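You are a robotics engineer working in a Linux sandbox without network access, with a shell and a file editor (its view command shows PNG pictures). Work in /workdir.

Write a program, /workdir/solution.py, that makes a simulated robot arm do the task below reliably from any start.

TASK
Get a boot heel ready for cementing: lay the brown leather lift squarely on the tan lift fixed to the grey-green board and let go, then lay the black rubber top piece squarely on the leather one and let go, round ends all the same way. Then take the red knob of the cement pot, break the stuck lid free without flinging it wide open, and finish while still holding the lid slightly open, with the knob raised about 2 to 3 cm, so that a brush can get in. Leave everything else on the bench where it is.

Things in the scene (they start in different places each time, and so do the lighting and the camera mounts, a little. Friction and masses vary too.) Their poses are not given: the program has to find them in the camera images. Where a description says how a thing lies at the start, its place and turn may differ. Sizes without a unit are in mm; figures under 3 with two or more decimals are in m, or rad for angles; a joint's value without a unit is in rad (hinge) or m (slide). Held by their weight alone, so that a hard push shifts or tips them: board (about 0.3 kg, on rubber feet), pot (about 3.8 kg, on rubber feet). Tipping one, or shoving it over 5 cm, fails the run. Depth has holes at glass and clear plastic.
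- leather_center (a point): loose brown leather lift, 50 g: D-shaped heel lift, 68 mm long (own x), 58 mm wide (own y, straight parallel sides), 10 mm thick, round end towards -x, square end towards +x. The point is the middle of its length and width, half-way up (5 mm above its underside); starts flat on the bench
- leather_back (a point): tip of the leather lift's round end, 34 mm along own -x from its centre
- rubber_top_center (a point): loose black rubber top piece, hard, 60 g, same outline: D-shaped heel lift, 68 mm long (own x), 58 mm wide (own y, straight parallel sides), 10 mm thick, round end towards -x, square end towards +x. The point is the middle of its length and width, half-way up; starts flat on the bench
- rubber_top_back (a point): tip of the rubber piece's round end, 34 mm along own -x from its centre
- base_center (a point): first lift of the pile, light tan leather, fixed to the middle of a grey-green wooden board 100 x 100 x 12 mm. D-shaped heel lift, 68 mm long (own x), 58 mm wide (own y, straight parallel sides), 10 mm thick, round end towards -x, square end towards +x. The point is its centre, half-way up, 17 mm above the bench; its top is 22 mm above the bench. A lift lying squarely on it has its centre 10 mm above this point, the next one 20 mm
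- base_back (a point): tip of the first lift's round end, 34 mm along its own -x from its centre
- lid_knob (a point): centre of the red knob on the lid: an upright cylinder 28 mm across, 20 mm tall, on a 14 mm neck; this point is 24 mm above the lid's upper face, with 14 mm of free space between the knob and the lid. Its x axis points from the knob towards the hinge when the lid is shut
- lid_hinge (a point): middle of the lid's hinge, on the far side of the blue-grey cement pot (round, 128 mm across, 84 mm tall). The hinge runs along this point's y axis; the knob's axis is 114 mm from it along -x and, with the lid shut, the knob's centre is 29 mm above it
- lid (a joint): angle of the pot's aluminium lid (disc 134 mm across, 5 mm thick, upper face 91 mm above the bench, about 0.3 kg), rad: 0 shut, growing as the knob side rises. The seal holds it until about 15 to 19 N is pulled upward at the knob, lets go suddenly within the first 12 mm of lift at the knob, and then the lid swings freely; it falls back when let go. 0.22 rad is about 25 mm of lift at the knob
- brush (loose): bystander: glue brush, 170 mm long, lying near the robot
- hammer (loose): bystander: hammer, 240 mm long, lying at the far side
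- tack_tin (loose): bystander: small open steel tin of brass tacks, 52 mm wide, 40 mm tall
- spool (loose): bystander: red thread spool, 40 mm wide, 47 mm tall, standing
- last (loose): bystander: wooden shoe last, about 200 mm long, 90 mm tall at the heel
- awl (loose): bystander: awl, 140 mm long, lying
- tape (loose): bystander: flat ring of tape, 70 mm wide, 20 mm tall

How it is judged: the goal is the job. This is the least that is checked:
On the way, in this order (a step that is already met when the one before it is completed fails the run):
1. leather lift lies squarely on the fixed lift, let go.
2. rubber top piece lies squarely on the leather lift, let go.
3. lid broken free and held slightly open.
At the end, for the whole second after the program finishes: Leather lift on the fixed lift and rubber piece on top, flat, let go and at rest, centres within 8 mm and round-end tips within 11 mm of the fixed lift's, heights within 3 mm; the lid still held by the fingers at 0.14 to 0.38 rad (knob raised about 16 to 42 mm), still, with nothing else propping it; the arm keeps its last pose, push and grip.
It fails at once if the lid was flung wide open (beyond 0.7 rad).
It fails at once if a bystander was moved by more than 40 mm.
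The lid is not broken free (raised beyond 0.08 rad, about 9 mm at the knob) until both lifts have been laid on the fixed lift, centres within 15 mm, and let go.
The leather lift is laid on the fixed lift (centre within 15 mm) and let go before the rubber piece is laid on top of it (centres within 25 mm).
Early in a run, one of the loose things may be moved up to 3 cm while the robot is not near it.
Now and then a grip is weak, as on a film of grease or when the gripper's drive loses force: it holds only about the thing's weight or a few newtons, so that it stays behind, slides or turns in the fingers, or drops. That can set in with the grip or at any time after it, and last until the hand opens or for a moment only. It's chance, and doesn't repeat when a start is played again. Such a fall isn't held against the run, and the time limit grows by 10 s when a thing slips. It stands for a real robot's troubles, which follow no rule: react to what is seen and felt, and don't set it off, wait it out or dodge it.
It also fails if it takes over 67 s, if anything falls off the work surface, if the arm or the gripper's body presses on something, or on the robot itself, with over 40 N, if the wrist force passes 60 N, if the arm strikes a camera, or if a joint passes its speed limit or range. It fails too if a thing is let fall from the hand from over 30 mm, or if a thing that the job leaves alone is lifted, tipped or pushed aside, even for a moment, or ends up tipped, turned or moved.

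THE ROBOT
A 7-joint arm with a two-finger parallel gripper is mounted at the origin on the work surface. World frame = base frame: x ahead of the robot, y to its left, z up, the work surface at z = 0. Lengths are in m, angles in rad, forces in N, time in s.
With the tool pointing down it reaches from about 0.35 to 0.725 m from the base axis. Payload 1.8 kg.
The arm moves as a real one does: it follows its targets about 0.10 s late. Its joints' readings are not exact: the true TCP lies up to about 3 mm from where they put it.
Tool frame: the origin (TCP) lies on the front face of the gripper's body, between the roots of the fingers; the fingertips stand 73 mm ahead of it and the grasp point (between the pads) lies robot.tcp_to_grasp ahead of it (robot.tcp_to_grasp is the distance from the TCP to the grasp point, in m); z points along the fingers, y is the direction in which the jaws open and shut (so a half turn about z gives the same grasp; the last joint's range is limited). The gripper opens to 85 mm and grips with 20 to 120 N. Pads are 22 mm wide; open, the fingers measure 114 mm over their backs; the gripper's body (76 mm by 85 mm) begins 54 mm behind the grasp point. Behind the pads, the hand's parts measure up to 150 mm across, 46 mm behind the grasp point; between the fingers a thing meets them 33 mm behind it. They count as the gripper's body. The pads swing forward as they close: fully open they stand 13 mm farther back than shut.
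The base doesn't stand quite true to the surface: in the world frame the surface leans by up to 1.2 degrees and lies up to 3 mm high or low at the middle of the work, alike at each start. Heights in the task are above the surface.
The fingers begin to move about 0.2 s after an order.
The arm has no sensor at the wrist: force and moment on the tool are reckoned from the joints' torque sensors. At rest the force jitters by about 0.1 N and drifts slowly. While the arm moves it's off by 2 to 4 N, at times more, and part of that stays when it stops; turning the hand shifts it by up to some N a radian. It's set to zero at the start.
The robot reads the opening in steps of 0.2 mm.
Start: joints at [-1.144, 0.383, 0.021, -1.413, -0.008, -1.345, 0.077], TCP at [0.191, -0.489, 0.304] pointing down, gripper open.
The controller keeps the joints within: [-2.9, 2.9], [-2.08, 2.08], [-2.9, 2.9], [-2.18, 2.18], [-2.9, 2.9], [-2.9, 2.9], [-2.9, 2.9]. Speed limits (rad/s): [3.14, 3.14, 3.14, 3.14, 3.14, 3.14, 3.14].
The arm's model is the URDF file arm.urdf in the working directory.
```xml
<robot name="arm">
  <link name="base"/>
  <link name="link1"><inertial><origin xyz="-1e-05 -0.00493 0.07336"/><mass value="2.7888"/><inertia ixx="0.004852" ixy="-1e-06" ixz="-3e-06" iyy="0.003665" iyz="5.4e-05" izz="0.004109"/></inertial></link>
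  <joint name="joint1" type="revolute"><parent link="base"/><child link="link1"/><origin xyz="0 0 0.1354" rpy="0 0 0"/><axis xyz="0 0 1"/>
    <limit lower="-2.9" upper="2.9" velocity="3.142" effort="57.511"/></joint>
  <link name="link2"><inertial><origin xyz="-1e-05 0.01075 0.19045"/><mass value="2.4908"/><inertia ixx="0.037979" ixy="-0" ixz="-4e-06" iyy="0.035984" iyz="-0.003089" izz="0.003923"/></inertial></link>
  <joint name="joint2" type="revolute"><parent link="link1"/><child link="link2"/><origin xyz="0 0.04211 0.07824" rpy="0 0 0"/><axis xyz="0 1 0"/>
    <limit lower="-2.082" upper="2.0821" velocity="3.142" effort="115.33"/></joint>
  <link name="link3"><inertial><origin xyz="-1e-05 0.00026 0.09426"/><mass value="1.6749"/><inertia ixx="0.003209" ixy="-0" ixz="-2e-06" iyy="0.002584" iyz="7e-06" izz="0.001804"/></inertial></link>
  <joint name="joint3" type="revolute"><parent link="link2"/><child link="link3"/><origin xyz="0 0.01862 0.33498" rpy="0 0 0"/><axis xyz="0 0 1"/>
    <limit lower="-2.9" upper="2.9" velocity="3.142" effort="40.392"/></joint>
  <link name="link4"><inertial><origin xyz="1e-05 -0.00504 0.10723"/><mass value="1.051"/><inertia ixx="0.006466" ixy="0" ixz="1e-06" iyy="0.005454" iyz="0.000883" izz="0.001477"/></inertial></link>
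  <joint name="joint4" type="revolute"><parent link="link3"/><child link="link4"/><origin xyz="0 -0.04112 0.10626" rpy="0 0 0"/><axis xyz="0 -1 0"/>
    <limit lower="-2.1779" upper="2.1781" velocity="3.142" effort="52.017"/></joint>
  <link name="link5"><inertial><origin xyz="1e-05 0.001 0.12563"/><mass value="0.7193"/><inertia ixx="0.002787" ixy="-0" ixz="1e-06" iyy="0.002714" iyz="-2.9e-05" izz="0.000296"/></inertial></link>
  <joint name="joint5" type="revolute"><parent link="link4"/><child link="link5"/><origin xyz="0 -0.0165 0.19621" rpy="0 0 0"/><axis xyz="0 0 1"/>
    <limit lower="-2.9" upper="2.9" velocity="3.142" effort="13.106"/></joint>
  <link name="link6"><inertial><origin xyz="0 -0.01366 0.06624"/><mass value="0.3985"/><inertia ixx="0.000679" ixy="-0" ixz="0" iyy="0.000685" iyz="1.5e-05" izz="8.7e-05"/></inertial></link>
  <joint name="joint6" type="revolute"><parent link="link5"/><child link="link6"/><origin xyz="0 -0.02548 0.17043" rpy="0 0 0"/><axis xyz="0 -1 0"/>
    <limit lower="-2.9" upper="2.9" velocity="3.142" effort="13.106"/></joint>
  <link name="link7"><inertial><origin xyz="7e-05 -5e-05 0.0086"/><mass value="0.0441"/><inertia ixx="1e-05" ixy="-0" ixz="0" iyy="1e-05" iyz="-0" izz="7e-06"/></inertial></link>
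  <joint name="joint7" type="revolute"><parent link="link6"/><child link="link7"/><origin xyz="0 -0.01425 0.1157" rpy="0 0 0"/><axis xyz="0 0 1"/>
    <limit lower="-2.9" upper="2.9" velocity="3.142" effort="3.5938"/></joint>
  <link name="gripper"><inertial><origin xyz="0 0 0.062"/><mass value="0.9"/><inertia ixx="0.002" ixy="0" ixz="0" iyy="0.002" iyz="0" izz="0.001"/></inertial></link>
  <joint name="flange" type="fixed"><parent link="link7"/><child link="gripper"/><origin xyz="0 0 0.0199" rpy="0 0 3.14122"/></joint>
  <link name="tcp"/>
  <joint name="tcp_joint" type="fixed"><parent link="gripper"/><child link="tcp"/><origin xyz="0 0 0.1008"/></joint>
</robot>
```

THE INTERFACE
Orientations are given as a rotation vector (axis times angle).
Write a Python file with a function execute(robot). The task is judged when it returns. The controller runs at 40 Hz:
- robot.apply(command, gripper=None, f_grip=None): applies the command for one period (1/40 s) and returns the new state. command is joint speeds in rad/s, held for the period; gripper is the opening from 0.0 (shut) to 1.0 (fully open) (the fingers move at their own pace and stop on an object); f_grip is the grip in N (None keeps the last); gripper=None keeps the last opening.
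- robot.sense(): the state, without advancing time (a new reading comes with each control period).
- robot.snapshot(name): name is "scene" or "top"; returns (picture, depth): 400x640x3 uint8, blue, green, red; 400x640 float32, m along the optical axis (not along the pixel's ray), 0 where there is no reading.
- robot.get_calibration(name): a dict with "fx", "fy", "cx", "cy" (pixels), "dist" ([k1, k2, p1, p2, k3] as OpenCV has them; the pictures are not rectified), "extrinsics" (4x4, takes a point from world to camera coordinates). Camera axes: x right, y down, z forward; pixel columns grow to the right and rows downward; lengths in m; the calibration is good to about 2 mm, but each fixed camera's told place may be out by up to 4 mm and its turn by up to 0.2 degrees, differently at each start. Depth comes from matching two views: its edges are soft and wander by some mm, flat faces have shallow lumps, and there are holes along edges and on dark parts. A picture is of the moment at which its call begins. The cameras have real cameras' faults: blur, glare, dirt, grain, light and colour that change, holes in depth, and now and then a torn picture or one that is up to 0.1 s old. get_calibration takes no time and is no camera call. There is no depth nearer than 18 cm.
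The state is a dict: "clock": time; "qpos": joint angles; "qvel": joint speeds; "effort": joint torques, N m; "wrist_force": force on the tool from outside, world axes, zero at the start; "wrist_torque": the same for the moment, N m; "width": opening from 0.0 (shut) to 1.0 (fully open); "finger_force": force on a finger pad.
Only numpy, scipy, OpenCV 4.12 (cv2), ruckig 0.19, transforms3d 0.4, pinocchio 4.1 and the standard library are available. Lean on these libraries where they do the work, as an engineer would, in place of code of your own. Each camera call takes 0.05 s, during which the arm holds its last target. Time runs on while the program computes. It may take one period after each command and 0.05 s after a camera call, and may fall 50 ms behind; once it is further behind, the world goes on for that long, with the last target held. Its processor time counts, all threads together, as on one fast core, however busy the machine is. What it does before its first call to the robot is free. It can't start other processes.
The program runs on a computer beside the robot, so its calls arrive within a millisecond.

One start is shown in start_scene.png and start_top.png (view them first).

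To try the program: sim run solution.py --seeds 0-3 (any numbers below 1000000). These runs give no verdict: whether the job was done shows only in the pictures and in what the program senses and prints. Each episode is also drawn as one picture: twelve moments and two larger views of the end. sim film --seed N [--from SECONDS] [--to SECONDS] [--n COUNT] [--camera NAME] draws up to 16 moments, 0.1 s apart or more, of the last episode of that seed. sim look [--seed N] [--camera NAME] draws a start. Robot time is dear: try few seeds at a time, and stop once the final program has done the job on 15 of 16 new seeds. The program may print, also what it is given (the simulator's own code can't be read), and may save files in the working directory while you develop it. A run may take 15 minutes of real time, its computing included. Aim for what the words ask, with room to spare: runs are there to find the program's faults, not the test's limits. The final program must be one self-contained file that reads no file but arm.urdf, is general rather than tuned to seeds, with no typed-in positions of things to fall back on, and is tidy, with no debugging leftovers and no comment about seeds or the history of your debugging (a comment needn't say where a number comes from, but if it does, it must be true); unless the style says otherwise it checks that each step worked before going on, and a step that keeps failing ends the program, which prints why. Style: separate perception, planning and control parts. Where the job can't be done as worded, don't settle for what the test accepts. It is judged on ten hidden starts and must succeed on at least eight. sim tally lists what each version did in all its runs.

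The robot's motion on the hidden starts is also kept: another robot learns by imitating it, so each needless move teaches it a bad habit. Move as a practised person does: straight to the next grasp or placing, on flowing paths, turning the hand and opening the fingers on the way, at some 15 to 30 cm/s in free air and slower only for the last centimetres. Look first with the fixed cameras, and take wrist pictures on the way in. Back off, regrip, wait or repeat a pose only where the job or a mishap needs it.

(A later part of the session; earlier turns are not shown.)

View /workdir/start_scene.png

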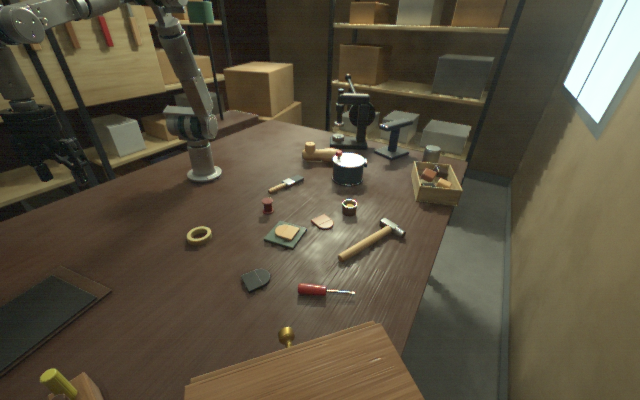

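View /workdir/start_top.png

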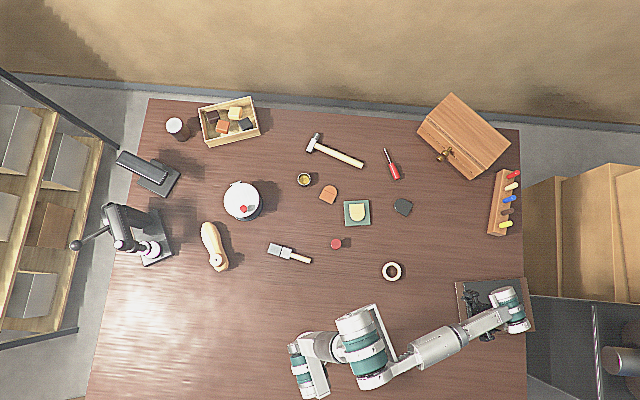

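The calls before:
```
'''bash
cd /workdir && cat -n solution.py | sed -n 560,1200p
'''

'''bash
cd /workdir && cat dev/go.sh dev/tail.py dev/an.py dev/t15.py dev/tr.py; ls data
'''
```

```text
   560	        return pieces
   561	
   562	    def _find_pot(self, chart, picture):
   563	        """Find the lid and its knob, whose yaw points over the lid's middle to the hinge."""
   564	        camera = self.cameras["top"]
   565	        lid_height = chart.height(0.05)
   566	        score = bell(lid_height, LID_TOP, 0.015) * (lid_height - chart.height(0.095, 0.08))
   567	        lid = self._first_fitting("cement pot", chart.peaks(score, 1), lambda xy: [
   568	            Patch(camera, picture, (*xy, LID_TOP), 0.085).fit(pot_model(), (*xy, 0), turn=False)])[0].pose
   569	        top = KNOB_HEIGHT + KNOB_TALL / 2
   570	        ring = np.array([(*(lid[:2] + r * heading(a)), top) for r in (0.04, 0.05) for a in np.arange(60) * np.pi / 30])
   571	        blue, green, red = cv2.split(cv2.GaussianBlur(picture.colour, (0, 0), 2))
   572	        u, v = np.rint(camera.project(ring)).astype(int).T
   573	        reddest = ring[np.argmax((red - (green + blue) / 2)[v, u])]
   574	        model = pot_model(lid) + [Prism(disc_outline(KNOB_RADIUS), top - KNOB_TALL, top)]
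   575	        knob = Patch(camera, picture, reddest, 0.028).fit(model, (*reddest[:2], 0), turn=False)
   576	        inward = lid[:2] - knob.pose[:2]
   577	        if knob.match < self.LEAST or not 0.035 < np.linalg.norm(inward) < 0.055:
   578	            raise JobError("cannot find the knob on the lid")
   579	        self.lid, self.knob = lid, np.r_[knob.pose[:2], math.atan2(inward[1], inward[0])]
   580	
   581	    def _views(self, pictures, posture, prism, pose, radius, share):
   582	        """Patches around a prism at pose, from the cameras from which the arm leaves enough of it in view."""
   583	        solids = posture.solids()
   584	        patches = {name: Patch(self.cameras[name], picture, (*pose[:2], prism.top), radius).ignore(solids)
   585	                   for name, picture in pictures.items()}
   586	        return {name: patch for name, patch in patches.items() if patch.share_in_view(prism, pose) >= share}
   587	
   588	    def refresh(self, pictures, posture):
   589	        """Keep up with the board, the pot and the pieces on the bench, any of which may get shifted."""
   590	        self.follow_board(pictures, posture)
   591	        self.follow_pot(pictures, posture)
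   592	        for piece in self.pieces:
   593	            if piece.seen and self.has_moved(piece, pictures, posture, 0.95):
   594	                self.follow(piece, pictures, posture)
   595	
   596	    def follow_board(self, pictures, posture):
   597	        views = self._views(pictures, posture, base_model()[0], self.base, 0.10, 0.85)
   598	        if views:
   599	            patch = next(iter(views.values()))
   600	            model = base_model() + [lift_model(piece.bottom, piece.pose)[0] for piece in self.laid]
   601	            fit = patch.fit_from_best(model, shifted(self.base, 0.028, 0.014))
   602	            if fit.match > self.LEAST and np.linalg.norm(fit.pose[:2] - self.base[:2]) > 0.0025 + 0.001 * patch.lean:
   603	                self.base[:] = fit.pose
   604	
   605	    def follow_pot(self, pictures, posture):
   606	        top = {"top": pictures["top"]}
   607	        for patch in self._views(top, posture, pot_model()[-1], self.lid, 0.085, 0.95).values():
   608	            if np.linalg.norm(patch.fit(pot_model(), self.lid, turn=False).pose[:2] - self.lid[:2]) > 0.003:
   609	                self._find_pot(BenchMap(self.cameras, pictures), pictures["top"])
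   610	
   611	    def has_moved(self, piece, pictures, posture, share):
   612	        """Whether the cameras with that share of a piece's place in view agree that it does not lie as before."""
   613	        moved = []
   614	        for name, patch in self._views(pictures, posture, lift_model(0)[0], piece.pose, 0.058, share).items():
   615	            before = piece.seen[name]
   616	            fit = patch.fit(self._scenery(piece.pose, 0) + lift_model(0), before.pose, rounds=6)
   617	            moved.append(fit.match < 0.3 * before.match or abs(fit.pose[2] - before.pose[2]) > 0.17
   618	                         or np.linalg.norm(fit.pose[:2] - before.pose[:2]) > 0.0035)
   619	        return bool(moved) and all(moved)
   620	
   621	    def follow(self, piece, pictures, posture):
   622	        """Find a piece that has shifted a little on the bench; False if it is not seen for sure."""
   623	        lift, model = lift_model(0)[0], self._scenery(piece.pose, 0) + lift_model(0)
   624	        wide = self._views(pictures, posture, lift, piece.pose, 0.085, 0.5).values()
   625	        starts = shifted(piece.pose, 0.032, 0.008)
   626	        pose = starts[np.argmin(sum((patch.misfits(model, starts) for patch in wide), np.zeros(len(starts))))]
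   627	        views = self._views(pictures, posture, lift, pose, 0.058, 0.85)
   628	        if not views:
   629	            return False
   630	        fits = dict(zip(views, fit_any_turn(list(views.values()), model, pose[:2], piece.pose[2])))
   631	        if sum(fit.match - max(0.5 * piece.seen[name].match, self.LEAST) for name, fit in fits.items()) < 0:
   632	            return False
   633	        piece.sighted(fits)
   634	        return True
   635	
   636	    def search(self, piece, near, likely_yaw):
   637	        """Find a piece lying at any height within some way of near, with the arm out of view."""
   638	        pictures = self.pictures(4)
   639	        chart = BenchMap(self.cameras, pictures)
   640	        height = chart.height(0.018)
   641	        unlike = np.linalg.norm(chart.mean(chart.colour, 0.022) - piece.colour, axis=2)
   642	        score = bell(chart.distance(near), 0, 0.15) * ((height > 0.004) & (height < 0.06)) / (20 + unlike)
   643	
   644	        def fit_at(xy):
   645	            bottom = self.resting_height(xy, height.flat[chart.distance(xy).argmin()])
   646	            for _ in range(2):
   647	                patches = self._patches(pictures, (*xy, bottom + LIFT_THICK), 0.058)
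   648	                fits = fit_any_turn(patches, self._scenery(xy, bottom) + lift_model(bottom), xy, likely_yaw)
   649	                xy = fits[0].pose[:2]
   650	                bottom = self.resting_height(xy, height.flat[chart.distance(xy).argmin()])
   651	            unlikeness = np.linalg.norm(fits[0].colour - piece.colour) / 50
   652	            return sum(fit.match for fit in fits) / (1 + unlikeness ** 2), fits, bottom
   653	
   654	        match, fits, bottom = max(map(fit_at, chart.peaks(score, 3)), key=lambda found: found[0], default=(0, [], 0))
   655	        if match < 0.3:
   656	            raise JobError(f"cannot find the {piece.name} again")
   657	        agree = np.linalg.norm(fits[0].pose[:2] - fits[1].pose[:2]) < 0.006
   658	        piece.pose, piece.bottom = fuse(fits) if agree else fits[0].pose, bottom
   659	        piece.seen = dict(zip(pictures, fits)) if agree and not bottom else {}
   660	
   661	    def resting_height(self, xy, top):
   662	        """Of the underside of a lift at xy whose top is seen at about that height."""
   663	        if np.linalg.norm(xy - self.base[:2]) < STEADY_OFFSET:
   664	            return BASE_TOP + LIFT_THICK * len(self.laid)
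   665	        off_board = box_outline(BOARD_SIDE, BOARD_SIDE)(*to_local(*xy, self.base)) > LIFT_WIDTH / 2
   666	        return 0.0 if top < LIFT_THICK + (0.008 if off_board else 0.003) else float(top) - LIFT_THICK
   667	
   668	    def on_stack(self, piece, pictures, posture):
   669	        """Pose of the topmost laid piece, which may have slid lengthwise in the fingers; None if the arm hides it."""
   670	        model = self._scenery(piece.pose, piece.bottom) + lift_model(piece.bottom)
   671	        views = list(self._views(pictures, posture, model[-1], piece.pose, 0.064, 0.8).values())
   672	        if not views:
   673	            return None
   674	        starts = [piece.pose + (*(slide * heading(piece.pose[2])), 0) for slide in np.arange(-6, 7) * 0.004]
   675	        start = starts[np.argmin(sum(patch.misfits(model, starts) for patch in views))]
   676	        fits = [patch.fit(model, start) for patch in views]
   677	        for fit in fits:
   678	            fit.information = np.linalg.inv(np.linalg.inv(fit.information) + np.diag([0.0015, 0.0015, 0.04]) ** 2)
   679	        # Lying between the jaws, it was let go at a known yaw.
   680	        return fuse(fits + [Fit(piece.pose, np.diag([0, 0, 0.04 ** -2]), 0.0, piece.colour)])
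   681	
   682	
   683	# ========================================================================== planning
   684	
   685	class Stroke:
   686	    """A jerk-limited straight change of the hand's pose. Strokes that overlap in time add up."""
   687	
   688	    def __init__(self, change, start=0.0, speed=FREE_SPEED):
   689	        self.change, self.start = np.pad(np.array(change, float), (0, 6 - len(change))), start
   690	        turn = abs(self.change[3]) + abs(self.change[5])
   691	        length = max(np.linalg.norm(self.change[:3]), turn * FREE_SPEED / TURN_SPEED, 1e-6)
   692	        limits = ruckig.InputParameter(1)
   693	        limits.current_position, limits.target_position = [0.0], [1.0]
   694	        limits.max_velocity, limits.max_acceleration, limits.max_jerk = [speed / length], [1.2 / length], [7 / length]
   695	        self.profile = ruckig.Trajectory(1)
   696	        ruckig.Ruckig(1).calculate(limits, self.profile)
   697	
   698	    @property
   699	    def end(self):
   700	        return self.start + self.profile.duration
   701	
   702	    def progress(self, time):
   703	        return self.profile.at_time(min(max(time - self.start, 0), self.profile.duration))[0][0]
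   704	
   705	    def at(self, time):
   706	        return self.change * self.progress(time)
   707	
   708	
   709	class Swing(Stroke):
   710	    """A stroke that turns the hand with the lid, about the hinge."""
   711	
   712	    def __init__(self, hand, knob, angle, speed):
   713	        super().__init__((0, 0, KNOB_TO_HINGE * angle), speed=speed)
   714	        inward = heading(knob[2])
   715	        self.lever = hand[:3] - np.r_[knob[:2] + KNOB_TO_HINGE * inward, HINGE_HEIGHT]
   716	        self.turn = angle * np.array([-inward[1], inward[0], 0])
   717	        self.pitch = angle * np.sign(inward @ heading(hand[3]))
   718	
   719	    def at(self, time):
   720	        share = self.progress(time)
   721	        return np.r_[Rotation.from_rotvec(share * self.turn).apply(self.lever) - self.lever, 0, share * self.pitch, 0]
   722	
   723	
   724	def vertical(rise, start=0.0, speed=FREE_SPEED):
   725	    return Stroke((0, 0, rise), start, speed)
   726	
   727	
   728	@dataclass
   729	class Grasp:
   730	    xy: np.ndarray
   731	    yaw: float          # of the hand at the grasp
   732	    lay_yaw: float      # of the hand when the lift is laid
   733	    opening: float
   734	
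   735	
   736	class Planner:
   737	    """Chooses grasps and paths over a map of heights."""
   738	    MARGIN = 0.015
   739	    WRIST_RANGE = 2.74
   740	    WRIST_PER_SWIVEL = 0.55     # turn of the last joint that a swivel of the elbow takes over
   741	
   742	    def __init__(self, heights, pieces, base, knob, wrist_zero):
   743	        self.heights, self.base, self.wrist_zero = cv2.medianBlur(heights.astype(np.float32), 3), base, wrist_zero
   744	        for piece in pieces:
   745	            self.heights[lift_outline(*to_local(BenchMap.X, BenchMap.Y, piece.pose)) < 0.010] = 0
   746	        solid = self.heights.clip(LIFT_THICK)
   747	        solid[np.hypot(BenchMap.X - knob[0], BenchMap.Y - knob[1]) < KNOB_RADIUS] = KNOB_HEIGHT + KNOB_TALL / 2
   748	        solid[np.hypot(BenchMap.X - base[0], BenchMap.Y - base[1]) < LIFT_LENGTH / 2] = BASE_TOP + LIFT_THICK
   749	        # The radii are those of the fingers and of the linkage, with room for a thing that has been shifted.
   750	        self.floor = self.MARGIN + np.maximum(cv2.dilate(solid, BenchMap.kernel(0.085)),
   751	                                              cv2.dilate(solid, BenchMap.kernel(0.11)) - LINKAGE_HEIGHT)
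   752	
   753	    def _floor_at(self, poses):
   754	        cells = np.rint((poses[:, :2] - (BenchMap.X[0, 0], BenchMap.Y[0, 0])) / BenchMap.CELL).astype(int)
   755	        return self.floor[tuple(np.clip(cells, 0, np.array(self.floor.shape) - 1).T)]
   756	
   757	    def route(self, start, goal, cruise=0.0):
   758	        """Strokes up, across and down, overlapping as much as the things below allow."""
   759	        line = start + np.linspace(0, 1, 60)[:, None] * (goal - start)
   760	        gone, left = (np.linalg.norm((line - end)[:, [0, 1, 3]] * (1, 1, 0.05), axis=1) for end in (start, goal))
   761	        floor = np.where((gone > 0.003) & (left > 0.003), self._floor_at(line), -1.0)
   762	        cruise = max(cruise, floor.max() + 0.008, goal[2])
   763	        up, down = vertical(max(cruise - start[2], 0)), vertical(goal[2] - cruise)
   764	        across = Stroke(goal - start - up.change - down.change)
   765	        times = np.arange(0, across.end + PERIOD, PERIOD)
   766	        progress = np.array([across.progress(time) for time in times])
   767	        headroom = start[2] + progress * across.change[2] - np.interp(progress, np.linspace(0, 1, 60), floor)
   768	
   769	        def clear(stroke, delay, rise):
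   770	            return all(room + rise + stroke.at(time + delay)[2] >= 0 for room, time in zip(headroom, times))
   771	
   772	        while across.start < up.end and not clear(up, across.start, 0):
   773	            across.start += PERIOD
   774	        lead = min(down.end / 2, times[-1] / 2)
   775	        while lead > 0 and not clear(down, lead - times[-1], up.change[2]):
   776	            lead -= PERIOD
   777	        down.start = across.end - max(lead, 0)
   778	        return [up, across, down]
   779	
   780	    def _wrist(self, xy, yaw):
   781	        """Angle of the last joint with the hand pointing down and the elbow upright."""
   782	        return self.wrist_zero + math.atan2(xy[1], xy[0]) - yaw
   783	
   784	    def hand_pose(self, xy, z, yaw):
   785	        """Pointing down, with the elbow swung aside only where the wrist's range runs out."""
   786	        wrist = self._wrist(xy, yaw)
   787	        beyond = wrist - np.clip(wrist, -self.WRIST_RANGE, self.WRIST_RANGE)
   788	        return np.array([xy[0], xy[1], z, yaw, 0, -beyond / self.WRIST_PER_SWIVEL])
   789	
   790	    def _yaws(self, xy, yaw):
   791	        """The yaws at xy that give the same grasp, each with a cost for the swivel it needs."""
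   792	        price = 2 + 100 * max(0.48 - math.hypot(xy[0], xy[1]), 0)
   793	        return [(y, price * abs(self.hand_pose(xy, 0, y)[5]))
   794	                for y in wrap(yaw) + np.pi * np.arange(-4, 5) if abs(self._wrist(xy, y)) <= np.pi]
   795	
   796	    def nearest_pose(self, xy, z, yaw, hand_yaw):
   797	        _, yaw = min((abs(y - hand_yaw) + cost, y) for y, cost in self._yaws(xy, yaw))
< truncated lines 239-353 >
...lf.time += pace * PERIOD
   913	        speeds = (self._joints_for(self.target) - self.joints) / PERIOD
   914	        speeds /= max(1.0, np.abs(speeds).max() / self.JOINT_SPEED)
   915	        self.joints += speeds * PERIOD
   916	        self.state = self.robot.apply(speeds, gripper=self.order / FULL_OPENING, f_grip=self.grip)
   917	        self.forces.append(self.state["wrist_force"][2])
   918	
   919	    def add(self, *strokes):
   920	        """Begin strokes, whose starts count from now."""
   921	        if self.time >= self.end:
   922	            self.halt()
   923	        for stroke in strokes:
   924	            stroke.start += self.time
   925	        self.strokes += strokes
   926	
   927	    def run(self, until=None, stop=lambda: False):
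   928	        """Play to a time (by default the strokes' end); True if the stop condition came first."""
   929	        until = self.end if until is None else until
   930	        while self.time < until - 1e-6:
   931	            self.step()
   932	            if stop():
   933	                return True
   934	        return False
   935	
   936	    def wait(self, duration, stop=lambda: False):
   937	        return self.run(self.time + duration, stop)
   938	
   939	    def halt(self):
   940	        self.anchor, self.strokes = self.target, []
   941	
   942	    def brake(self):
   943	        if self.time < self.end:
   944	            for pace in np.linspace(1, 0, 9)[1:-1]:
   945	                self.step(pace)
   946	        self.halt()
   947	
   948	    def grasped(self, width):
   949	        """Let the closing fingers finish; True if a thing of that width is firmly held."""
   950	        self.wait(0.6, lambda: self.opening < width - 0.007 or (self.holds(width) and self.firm()) or self.push > 20)
   951	        self.step()
   952	        return self.holds(width) and self.firm()
   953	
   954	    def open(self, opening):
   955	        """Open until the fingers are clear of what they held."""
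   956	        self.order, clear = opening, min(self.opening + 0.010, opening - 0.002)
   957	        if not self.wait(1.2, lambda: self.opening > clear):
   958	            raise JobError("the gripper does not open")
   959	
   960	
   961	# =============================================================================== job
   962	
   963	class Job:
   964	    """The steps of the task, each checked before the next."""
   965	
   966	    def __init__(self, robot, model):
   967	        self.eyes = eyes = Eyes(robot)
   968	        eyes.survey()
   969	        self.arm = Arm(robot, model, eyes.plane)
   970	        self.planner = Planner(eyes.heights, eyes.pieces, eyes.base, eyes.knob, self.arm.wrist_zero)
   971	        self.bench_felt, self.feel_next = False, True
   972	
   973	    def run(self):
   974	        """Work through the steps. A mishap repeats its step, or the one before if that proves undone."""
   975	        pieces, laid = self.eyes.pieces, self.eyes.laid
   976	        names, failures = [piece.name for piece in pieces] + ["lid"], [0, 0, 0]
   977	        while True:
   978	            try:
   979	                if len(laid) == len(pieces):
   980	                    return self.hold_lid_ajar()
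   981	                self.lay(pieces[len(laid)])
   982	            except Mishap as mishap:
   983	                step = len(laid)
   984	                self.report(f"{names[step]}: {mishap}")
   985	                failures[step] += 1
   986	                if failures[step] == TRIES:
   987	                    raise JobError(f"{TRIES} tries at the {names[step]} failed, the last because {mishap}")
   988	
   989	    def report(self, message):
   990	        print(f"{self.arm.state['clock']:5.1f} s  {message}")
   991	
   992	    def travel(self, goal, cruise=0.0):
   993	        strokes = self.planner.route(self.arm.goal, goal, cruise)
   994	        self.arm.add(*strokes)
   995	        return strokes
   996	
   997	    def touching(self):
   998	        """Whether the open fingers have met something."""
   999	        return self.arm.state["finger_force"] > 1.5 or self.arm.push > 9.0
  1000	
  1001	    def glance(self):
  1002	        """Pictures from both cameras, taken while the arm waits for its fingers."""
  1003	        return {"top": self.eyes.picture("top", 3), "scene": self.eyes.picture("scene")}, self.arm.posture()
  1004	
  1005	    def close_fingers(self, width, grip):
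  1006	        arm = self.arm
  1007	        arm.order, arm.grip = width - SQUEEZE, grip
  1008	        arm.run(max(arm.end, arm.time + ARM_LAG))
  1009	        return self.glance()
  1010	
  1011	    def back_off(self):
  1012	        arm = self.arm
  1013	        arm.halt()
  1014	        arm.add(vertical(arm.pose[2] + 0.02 - arm.goal[2]))
  1015	        arm.run()
  1016	
  1017	    def look_for(self, piece, near, likely_yaw):
  1018	        """Swing the arm out of both cameras' way and find the piece."""
  1019	        arm = self.arm
  1020	        aside = 0.5 * heading(math.atan2(near[1], near[0]) + 0.4)
  1021	        self.travel(self.planner.nearest_pose(aside, 0.15, arm.goal[3], arm.goal[3]))
  1022	        arm.run(arm.end + ARM_LAG)
  1023	        self.eyes.follow_board(*self.glance())
  1024	        self.eyes.search(piece, near, likely_yaw)
  1025	        self.feel_next = True
  1026	
  1027	    # ---- the lifts
  1028	
  1029	    def misalignment(self, pose):
  1030	        """Distances of a lift's centre and round tip from those of the fixed lift."""
  1031	        base = self.eyes.base
  1032	        centre = pose[:2] - base[:2]
  1033	        tip = centre - LIFT_LENGTH / 2 * (heading(pose[2]) - heading(base[2]))
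  1034	        return np.linalg.norm(centre), np.linalg.norm(tip)
  1035	
  1036	    def square(self, pose):
  1037	        centre, tip = self.misalignment(pose)
  1038	        return centre < CENTRE_TOLERANCE and tip < TIP_TOLERANCE
  1039	
  1040	    def check_stack(self, pictures, posture, opening):
  1041	        """Look at the piece laid last. If the stack is askew, let go of what is being gripped and go back to it."""
  1042	        eyes = self.eyes
  1043	        piece = eyes.laid[-1]
  1044	        pose = eyes.on_stack(piece, pictures, posture)
  1045	        if pose is None:
  1046	            self.report(f"{piece.name} laid: hidden by the arm")
  1047	        else:
  1048	            piece.pose = pose
  1049	            self.report("{} laid: centre {:.1f} mm and tip {:.1f} mm off".format(
  1050	                piece.name, *np.multiply(self.misalignment(pose), 1000)))
  1051	        for index, piece in enumerate(eyes.laid):
  1052	            if not self.square(piece.pose):
  1053	                self.arm.open(opening)
  1054	                del eyes.laid[index:]
  1055	                if self.misalignment(piece.pose)[0] > STEADY_OFFSET:
  1056	                    self.look_for(piece, piece.pose, piece.pose[2])
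  1057	                raise Mishap("it lies askew")
  1058	
  1059	    def lay(self, piece):
  1060	        """Pick a piece up, with any that lies on it, and lay it on the stack."""
  1061	        arm, eyes = self.arm, self.eyes
  1062	        level = BASE_TOP + LIFT_THICK * len(eyes.laid)
  1063	        if not (math.isclose(piece.bottom, level) and self.square(piece.pose)):
  1064	            riders = [other for other in eyes.pieces if other.bottom > piece.bottom + LIFT_THICK / 2
  1065	                      and np.linalg.norm(other.pose[:2] - piece.pose[:2]) < STEADY_OFFSET]
  1066	            grasp = self.reach_for(piece)
  1067	            self.grip(piece, grasp)
  1068	            self.carry(piece, grasp, level)
  1069	            for count, each in enumerate([piece] + riders):
  1070	                each.pose, each.bottom, each.seen = eyes.base.copy(), level + count * LIFT_THICK, {}
  1071	            arm.order = grasp.opening
  1072	            arm.step()
  1073	            eyes.follow_pot(*self.glance())
  1074	            arm.open(grasp.opening)
  1075	        eyes.laid.append(piece)
  1076	
  1077	    def grip_height(self, piece):
  1078	        return piece.bottom + TIP_GAP - pad_setback(LIFT_WIDTH - 0.002)
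  1079	
  1080	    def head_for(self, piece, cruise):
  1081	        """Set off for a piece. If the bench is to be felt for, the way ends just over it."""
  1082	        grasp = self.planner.grasp(piece, self.arm.goal[3])
  1083	        height = piece.bottom + 0.007 - pad_setback(grasp.opening) if self.feel_next else self.grip_height(piece)
  1084	        self.arm.order = grasp.opening
  1085	        return grasp, self.travel(self.planner.hand_pose(grasp.xy, height, grasp.yaw), cruise)
  1086	
  1087	    def reach_for(self, piece):
  1088	        """Bring the open fingers around the piece, checking on the way that it is still there."""
  1089	        arm, eyes = self.arm, self.eyes
  1090	        grasp, (_, across, down) = self.head_for(piece, LOOK_HEIGHT if piece.seen else 0)
  1091	        if piece.seen:
  1092	            arm.run(max(down.start, across.end - 0.2))
  1093	            if eyes.has_moved(piece, {"scene": eyes.picture("scene")}, arm.posture(), 0.5):
  1094	                arm.brake()
  1095	                self.report(f"{piece.name}: has shifted")
  1096	                if not eyes.follow(piece, {"scene": eyes.picture("scene", 3)}, arm.posture()):
  1097	                    self.look_for(piece, piece.pose, piece.pose[2])
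  1098	                grasp, _ = self.head_for(piece, 0)
  1099	        if self.feel_next and piece.bottom == 0:
  1100	            arm.add(vertical(-0.018, arm.end - arm.time - 0.12, TOUCH_SPEED))
  1101	        tips = piece.bottom
  1102	        if arm.run(stop=self.touching):
  1103	            tips = self.take_in_touch(piece)
  1104	        arm.add(vertical(tips - piece.bottom + self.grip_height(piece) - arm.goal[2], speed=CLOSE_SPEED))
  1105	        return grasp
  1106	
  1107	    def take_in_touch(self, piece):
  1108	        """The open fingers have met something, which should be what the piece lies on. Returns its height."""
  1109	        arm = self.arm
  1110	        arm.halt()
  1111	        tips = arm.pose[2] + pad_setback(arm.opening)
  1112	        if tips > piece.bottom + (0.005 if self.bench_felt and piece.bottom == 0 else 0.008):
  1113	            self.back_off()
  1114	            self.look_for(piece, piece.pose, piece.pose[2])
  1115	            raise Mishap("the fingers met something on the way down")
  1116	        if piece.bottom > 0:
  1117	            return tips
  1118	        arm.correct_frame(np.array([0, 0, -tips]))
  1119	        self.bench_felt, self.feel_next = True, False
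  1120	        return 0.0
  1121	
  1122	    def grip(self, piece, grasp):
  1123	        """Close on the piece. Pictures taken meanwhile tie the arm to the cameras and check the other things."""
  1124	        arm, eyes = self.arm, self.eyes
  1125	        pictures, posture = self.close_fingers(LIFT_WIDTH, LIFT_GRIP)
  1126	        error = wrist_error(eyes.cameras["top"], pictures["top"], posture)
  1127	        if error is not None:
  1128	            arm.correct_frame(np.r_[error, 0])
  1129	        eyes.refresh(pictures, posture)
  1130	        if eyes.laid and piece.bottom == 0:
  1131	            self.check_stack(pictures, posture, grasp.opening)
  1132	        firm = arm.grasped(LIFT_WIDTH)
  1133	        if not firm and arm.holds(LIFT_WIDTH):
  1134	            self.report(f"{piece.name}: weak grip, taking hold again")
  1135	            arm.open(grasp.opening)
  1136	            arm.order = LIFT_WIDTH - SQUEEZE
  1137	            arm.wait(3 * ARM_LAG)
  1138	            firm = arm.grasped(LIFT_WIDTH)
  1139	        if not firm:
  1140	            arm.order = grasp.opening
  1141	            self.back_off()
  1142	            self.look_for(piece, piece.pose, piece.pose[2])
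  1143	            raise Mishap("the fingers found no firm grip")
  1144	
  1145	    def carry(self, piece, grasp, level):
  1146	        """Take the gripped piece to the stack and lower it until it rests."""
  1147	        arm, base = self.arm, self.eyes.base
  1148	        start = arm.pose
  1149	        offset, resting = heading(piece.pose[2]) @ (start[:2] - piece.pose[:2]), start[2] - piece.bottom + level
  1150	        yaw = grasp.lay_yaw + wrap(2 * (base[2] - grasp.lay_yaw)) / 2
  1151	        self.travel(self.planner.hand_pose(base[:2] + offset * heading(base[2]), resting + 0.006, yaw))
  1152	        arm.add(vertical(-0.008, arm.end - arm.time - 0.12, TOUCH_SPEED))
  1153	
  1154	        def lost():
  1155	            return not arm.holds(LIFT_WIDTH)
  1156	
  1157	        def rests():
  1158	            return arm.time > arm.end - 0.6 and arm.push > (3.5 if arm.pose[2] < resting + 0.003 else 8.0)
  1159	
  1160	        arm.run(stop=lambda: lost() or rests())
  1161	        if lost():
  1162	            gone, arm.order = arm.pose - start, grasp.opening
  1163	            arm.brake()
  1164	            if not piece.seen or np.linalg.norm(gone[:3]) > 0.04:
  1165	                self.look_for(piece, start + gone, piece.pose[2] + gone[3])
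  1166	            raise Mishap("it slipped out of the fingers")
  1167	        arm.halt()
  1168	
  1169	    # ---- the lid
  1170	
  1171	    def hold_lid_ajar(self):
  1172	        """Grip the knob and swing it up about the hinge. After a mishap the lid is shut and the fingers open."""
  1173	        arm, eyes = self.arm, self.eyes
  1174	        self.reach_for_knob()
  1175	        pictures, posture = self.close_fingers(2 * KNOB_RADIUS, KNOB_GRIP)
  1176	        eyes.follow_board(pictures, posture)
  1177	        self.check_stack(pictures, posture, KNOB_OPENING)
  1178	        if not arm.grasped(2 * KNOB_RADIUS):
  1179	            arm.open(KNOB_OPENING)
  1180	            raise Mishap("the fingers found no firm grip on the knob")
  1181	        first = len(arm.forces)
  1182	        angle = self.swing_lid(LID_AJAR + LID_GIVE, first)
  1183	        if self.knob_held() and LID_BAND <= abs(LID_AJAR - angle) < 0.11:
  1184	            self.report(f"lid: at {angle:.2f} rad, trimming")
  1185	            angle = self.swing_lid(LID_AJAR - angle, first)
  1186	        if self.knob_held() and abs(LID_AJAR - angle) < LID_BAND:
  1187	            return self.report(f"lid held ajar at {angle:.2f} rad")
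  1188	        if angle > 0.03:
  1189	            arm.add(Swing(arm.goal, eyes.knob, -min(angle, abs(arm.goal[4])), 0.04))
  1190	            arm.run(stop=lambda: arm.push > 8.0)
  1191	            arm.halt()
  1192	        arm.open(KNOB_OPENING)
  1193	        raise Mishap(f"the knob slipped (lid at {angle:.2f} rad)")
  1194	
  1195	    def reach_for_knob(self):
  1196	        arm, knob = self.arm, self.eyes.knob
  1197	        grasp = self.planner.nearest_pose(knob, LID_TOP + 0.007, knob[2], arm.goal[3])
  1198	        if np.linalg.norm((grasp - arm.goal)[:2]) < 0.02:
  1199	            arm.add(Stroke(grasp - arm.goal, speed=CLOSE_SPEED))
  1200	        else:
```

```text
cd /workdir; cat solution.py dev/tail.py $2 > dev/run.py && sim run dev/run.py --seeds $1 | grep -v drawn | sed 's/peaks (forces smoothed over 0.04 s; joint_speed as a share of its limit)/peaks/' | grep -v "printed:"


# ---- dev harness (not part of the solution)
import pickle, os
class Rec:
    def __init__(s,r): s.r=r; s.log=[]; s.shots=[]; s.tcp_to_grasp=r.tcp_to_grasp; s.cal={}; s.ev=[]; s.last=None
    def apply(s,c,gripper=None,f_grip=None):
        s.last=gripper
        st=s.r.apply(c,gripper=gripper,f_grip=f_grip); s.log.append((np.array(c),gripper,f_grip,st,s.job.arm.target,s.job.arm.pose)); return st
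    def sense(s): return s.r.sense()
    def snapshot(s,n):
        st=s.r.sense(); f=s.r.snapshot(n); s.shots.append((n,st,f)); return f
    def get_calibration(s,n): s.cal[n]=s.r.get_calibration(n); return s.cal[n]
TRUTH=True
def _plain(a):
    if isinstance(a,dict): return ','.join(a)
    if isinstance(a,Piece): return dict(name=a.name,pose=a.pose.copy(),bottom=a.bottom)
    if isinstance(a,Posture): return dict(hand=a.hand,opening=a.opening,joints=a.joints)
    if isinstance(a,(Camera,Picture)): return 'cam'
    return copy.deepcopy(a)
def _spy(name):
    f=getattr(Eyes,name)
    def g(self,*a,**k):
        args=[_plain(x) for x in a];r=None
        try: r=f(self,*a,**k);return r
        finally: _rec.ev.append((name,len(_rec.shots),(args,k,[p.pose.copy() for p in self.laid]),(copy.deepcopy(r),[_plain(x) for x in a[:1]])))
    setattr(Eyes,name,g)
for _n in('has_moved','follow','search','on_stack'): _spy(_n)
_la=lid_angle
def lid_angle(c,p,k):
    r=_la(c,p,k);_rec.ev.append(('lid_angle',len(_rec.shots),([_rec.job.arm.pose],),(r,)));return r
_fb=Eyes.follow_board
def _f(self,*a):
    b=self.base.copy();_fb(self,*a)
    if (b!=self.base).any(): print('   board moved',np.round((self.base-b)*[1e3,1e3,57.3],1))
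    _rec.ev.append(('base',len(_rec.shots),self.base.copy(),None))
Eyes.follow_board=_f
_fp=Eyes.follow_pot
def _g(self,*a):
    b=self.knob.copy();_fp(self,*a)
    if (b!=self.knob).any(): print('   pot moved',np.round((self.knob-b)*[1e3,1e3,57.3],1))
Eyes.follow_pot=_g
_we=wrist_error
def wrist_error(c,p,po):
    r=_we(c,p,po);_rec.ev.append(('wrist',len(_rec.shots),_plain(po),r));return r
def execute(robot):
    global _rec
    cv2.setNumThreads(1);model=pin.buildModelFromUrdf("arm.urdf");_rec=r=Rec(robot)
    try:
        r.job=Job(r,model);HOOK(r.job);r.job.run()
    except JobError as e: print('Stopped:',e)
    finally:
        for i in range(40 if r.log else 0): r.job.arm.step()
        for n in('scene',)*3+('top',)*4: r.snapshot(n)
        r.ev.append(('end',len(r.shots),None,None))
        key='/workdir/data/r%05d_%d'%(int(abs(r.cal['top']['extrinsics'][0,3])*1e7)%100000,os.getpid());os.makedirs(key,exist_ok=True)
        pickle.dump(dict(log=r.log,cal=r.cal,ev=r.ev),open(key+'/log.pkl','wb'))
        for i in range(0,len(r.shots),25): pickle.dump(r.shots[i:i+25],open(key+'/s%03d.pkl'%i,'wb'))
        print('saved',key[14:])
def HOOK(job): pass
import os; os.environ['OPENBLAS_NUM_THREADS']='1'
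import sys,pickle,glob; sys.path[:0]=['.','dev']
from solution import *
np.set_printoptions(precision=1,suppress=True,linewidth=200);U=np.array([1000,1000,57.3])
class Replay:
    def __init__(s,key):
        s.d=pickle.load(open(key+'/log.pkl','rb'));s.shots=sum((pickle.load(open(f,'rb')) for f in sorted(glob.glob(key+'/s*.pkl'))),[]);s.i=0
    def get_calibration(s,n): return s.d['cal'][n]
    def snapshot(s,n):
        while s.shots[s.i][0]!=n: s.i+=1
        s.i+=1;return s.shots[s.i-1][2]
    def pic(s,end,n): return Picture.merged([x[2] for x in s.shots[end-n:end]])
def load(k):
    r=Replay(glob.glob('data/*'+k+'*')[0] if '/' not in k else k);e=Eyes(r);e.survey();return r,e
def outline(im,cam,pose,z,o,sc,col):
    a=np.linspace(np.pi/2,1.5*np.pi,12);p=np.r_[np.c_[-.005+.029*np.cos(a),.029*np.sin(a)],[[.034,-.029],[.034,.029]]]
    c,s=np.cos(pose[2]),np.sin(pose[2]);p=p@np.array([[c,s],[-s,c]])+pose[:2]
    uv=(cam.project(np.c_[p,np.full(len(p),z)])-o+.5)*sc;cv2.polylines(im,[uv.astype(np.int32)],True,col,1,cv2.LINE_AA)
def crop(cam,pic,c,sc=6,h=22,w=26):
    o=cam.project(c)[0].astype(int)-[w,h];return cv2.resize(pic.colour[o[1]:o[1]+2*h,o[0]:o[0]+2*w].clip(0,255).astype(np.uint8),None,fx=sc,fy=sc,interpolation=cv2.INTER_NEAREST),o
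def sheet(T,n=6):
    while len(T)%n:T.append(T[0]*0)
    cv2.imwrite('dev/a.png',np.vstack([np.hstack(T[i:i+n]) for i in range(0,len(T),n)]))
def rel(p,b): return np.r_[to_local(p[0],p[1],b),wrap(p[2]-b[2])]*U
def latest(n): return sorted(glob.glob('data/r*'),key=os.path.getmtime)[-n:]
if __name__=='__main__':
  T=[]
  for k in (latest(int(sys.argv[1])) if len(sys.argv[1])<3 else sys.argv[1:]):
    r,e=load(k);print(k,'base',e.base*U,'L',e.pieces[0].pose*U,'R',e.pieces[1].pose*U)
    for name,i,a,res in r.d['ev']:
        t='%5.1f'%r.shots[i-1][1]['clock']
        if name=='base': e.base=a
        if name=='wrist': print('  ',t,name,a['hand'][:4]*[1e3,1e3,1e3,57.3],None if res is None else res*1000)
        if name=='on_stack':
            p=a[0][0];print('  ',t,name,p['name'],None if res[0] is None else rel(res[0],e.base))
            n=3;im,o=crop(e.cameras['top'],r.pic(i-1,n),(*e.base[:2],.03),7,18,18)
            if res[0] is not None: outline(im,e.cameras['top'],res[0],p['bottom']+.01,o,7,(0,255,0))
            cv2.putText(im,k[5:11]+t,(2,12),0,.45,(255,255,255));T.append(im)
        elif name=='search': print('  ',t,name,res[1][0]['name'],rel(res[1][0]['pose'],e.base),'%.1f'%(res[1][0]['bottom']*1000))
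        elif name=='follow': print('  ',t,name,a[0][1],res[0],rel(res[1][0]['pose'],a[0][0]['pose']))
        elif name=='lid_angle': print('  ',t,name,res[0],'pitch %.2f'%a[0][0][4])
  sheet(T,7)
import sys; sys.path.insert(0,'dev')
from an import *
from t3 import Fake
for f in sorted(glob.glob('data/s*.pkl')):
    d=pickle.load(open(f,'rb'));e=Eyes(Fake(d));e.survey();print(f[5:8],lid_angle(e.cameras['scene'],Picture.merged(d['scene'][3:]),e.knob),'%.1f'%(1000*np.linalg.norm(e.lid[:2]-e.knob[:2])),end=' | ')
print()
for k in glob.glob('data/old/r97*')+glob.glob('data/r*'):
    r,e=load(k);print(k,[(n,b and b[0] and round(b[0],3),lid_angle(e.cameras['scene'],r.pic(i-(4 if n=='end' else 0),2),e.knob)) for n,i,a,b in r.d['ev'] if n in('lid_angle','end')])
import sys; sys.path.insert(0,'dev')
from an import *
d=pickle.load(open(sorted(glob.glob('data/r*'+sys.argv[1]+'*'),key=os.path.getmtime)[-1]+'/log.pkl','rb'));L=d['log'];st=int(sys.argv[2]);W=np.array(sys.argv[3:],float).reshape(-1,2)
for i,(v,g,f,s,tg,p) in enumerate(L):
    if i%st==0 and any(a<=s['clock']<=b for a,b in W): print('%.2f'%s['clock'],tg*[1e3,1e3,1e3,57.3,57.3,57.3],'err',(p-L[max(i-4,0)][4])[:5]*[1e3,1e3,1e3,57.3,57.3],'F',s['wrist_force'],'w %.1f f %.1f'%(s['width']*85,s['finger_force']),'%.0f'%(g*85))
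bench.pk
e1.pk
e1_97535.pkl
old
r17330_25333
r20401_25334
r30907_25329
r97535_25330
s00_944.pkl
s01_943.pkl
s02_2038.pkl
s03_2037.pkl
s04_2040.pkl
s05_2039.pkl
s06_4179.pkl
s07_4183.pkl
s08_4177.pkl
s08_4186.pkl
s10_6320.pkl
s11_6317.pkl
```

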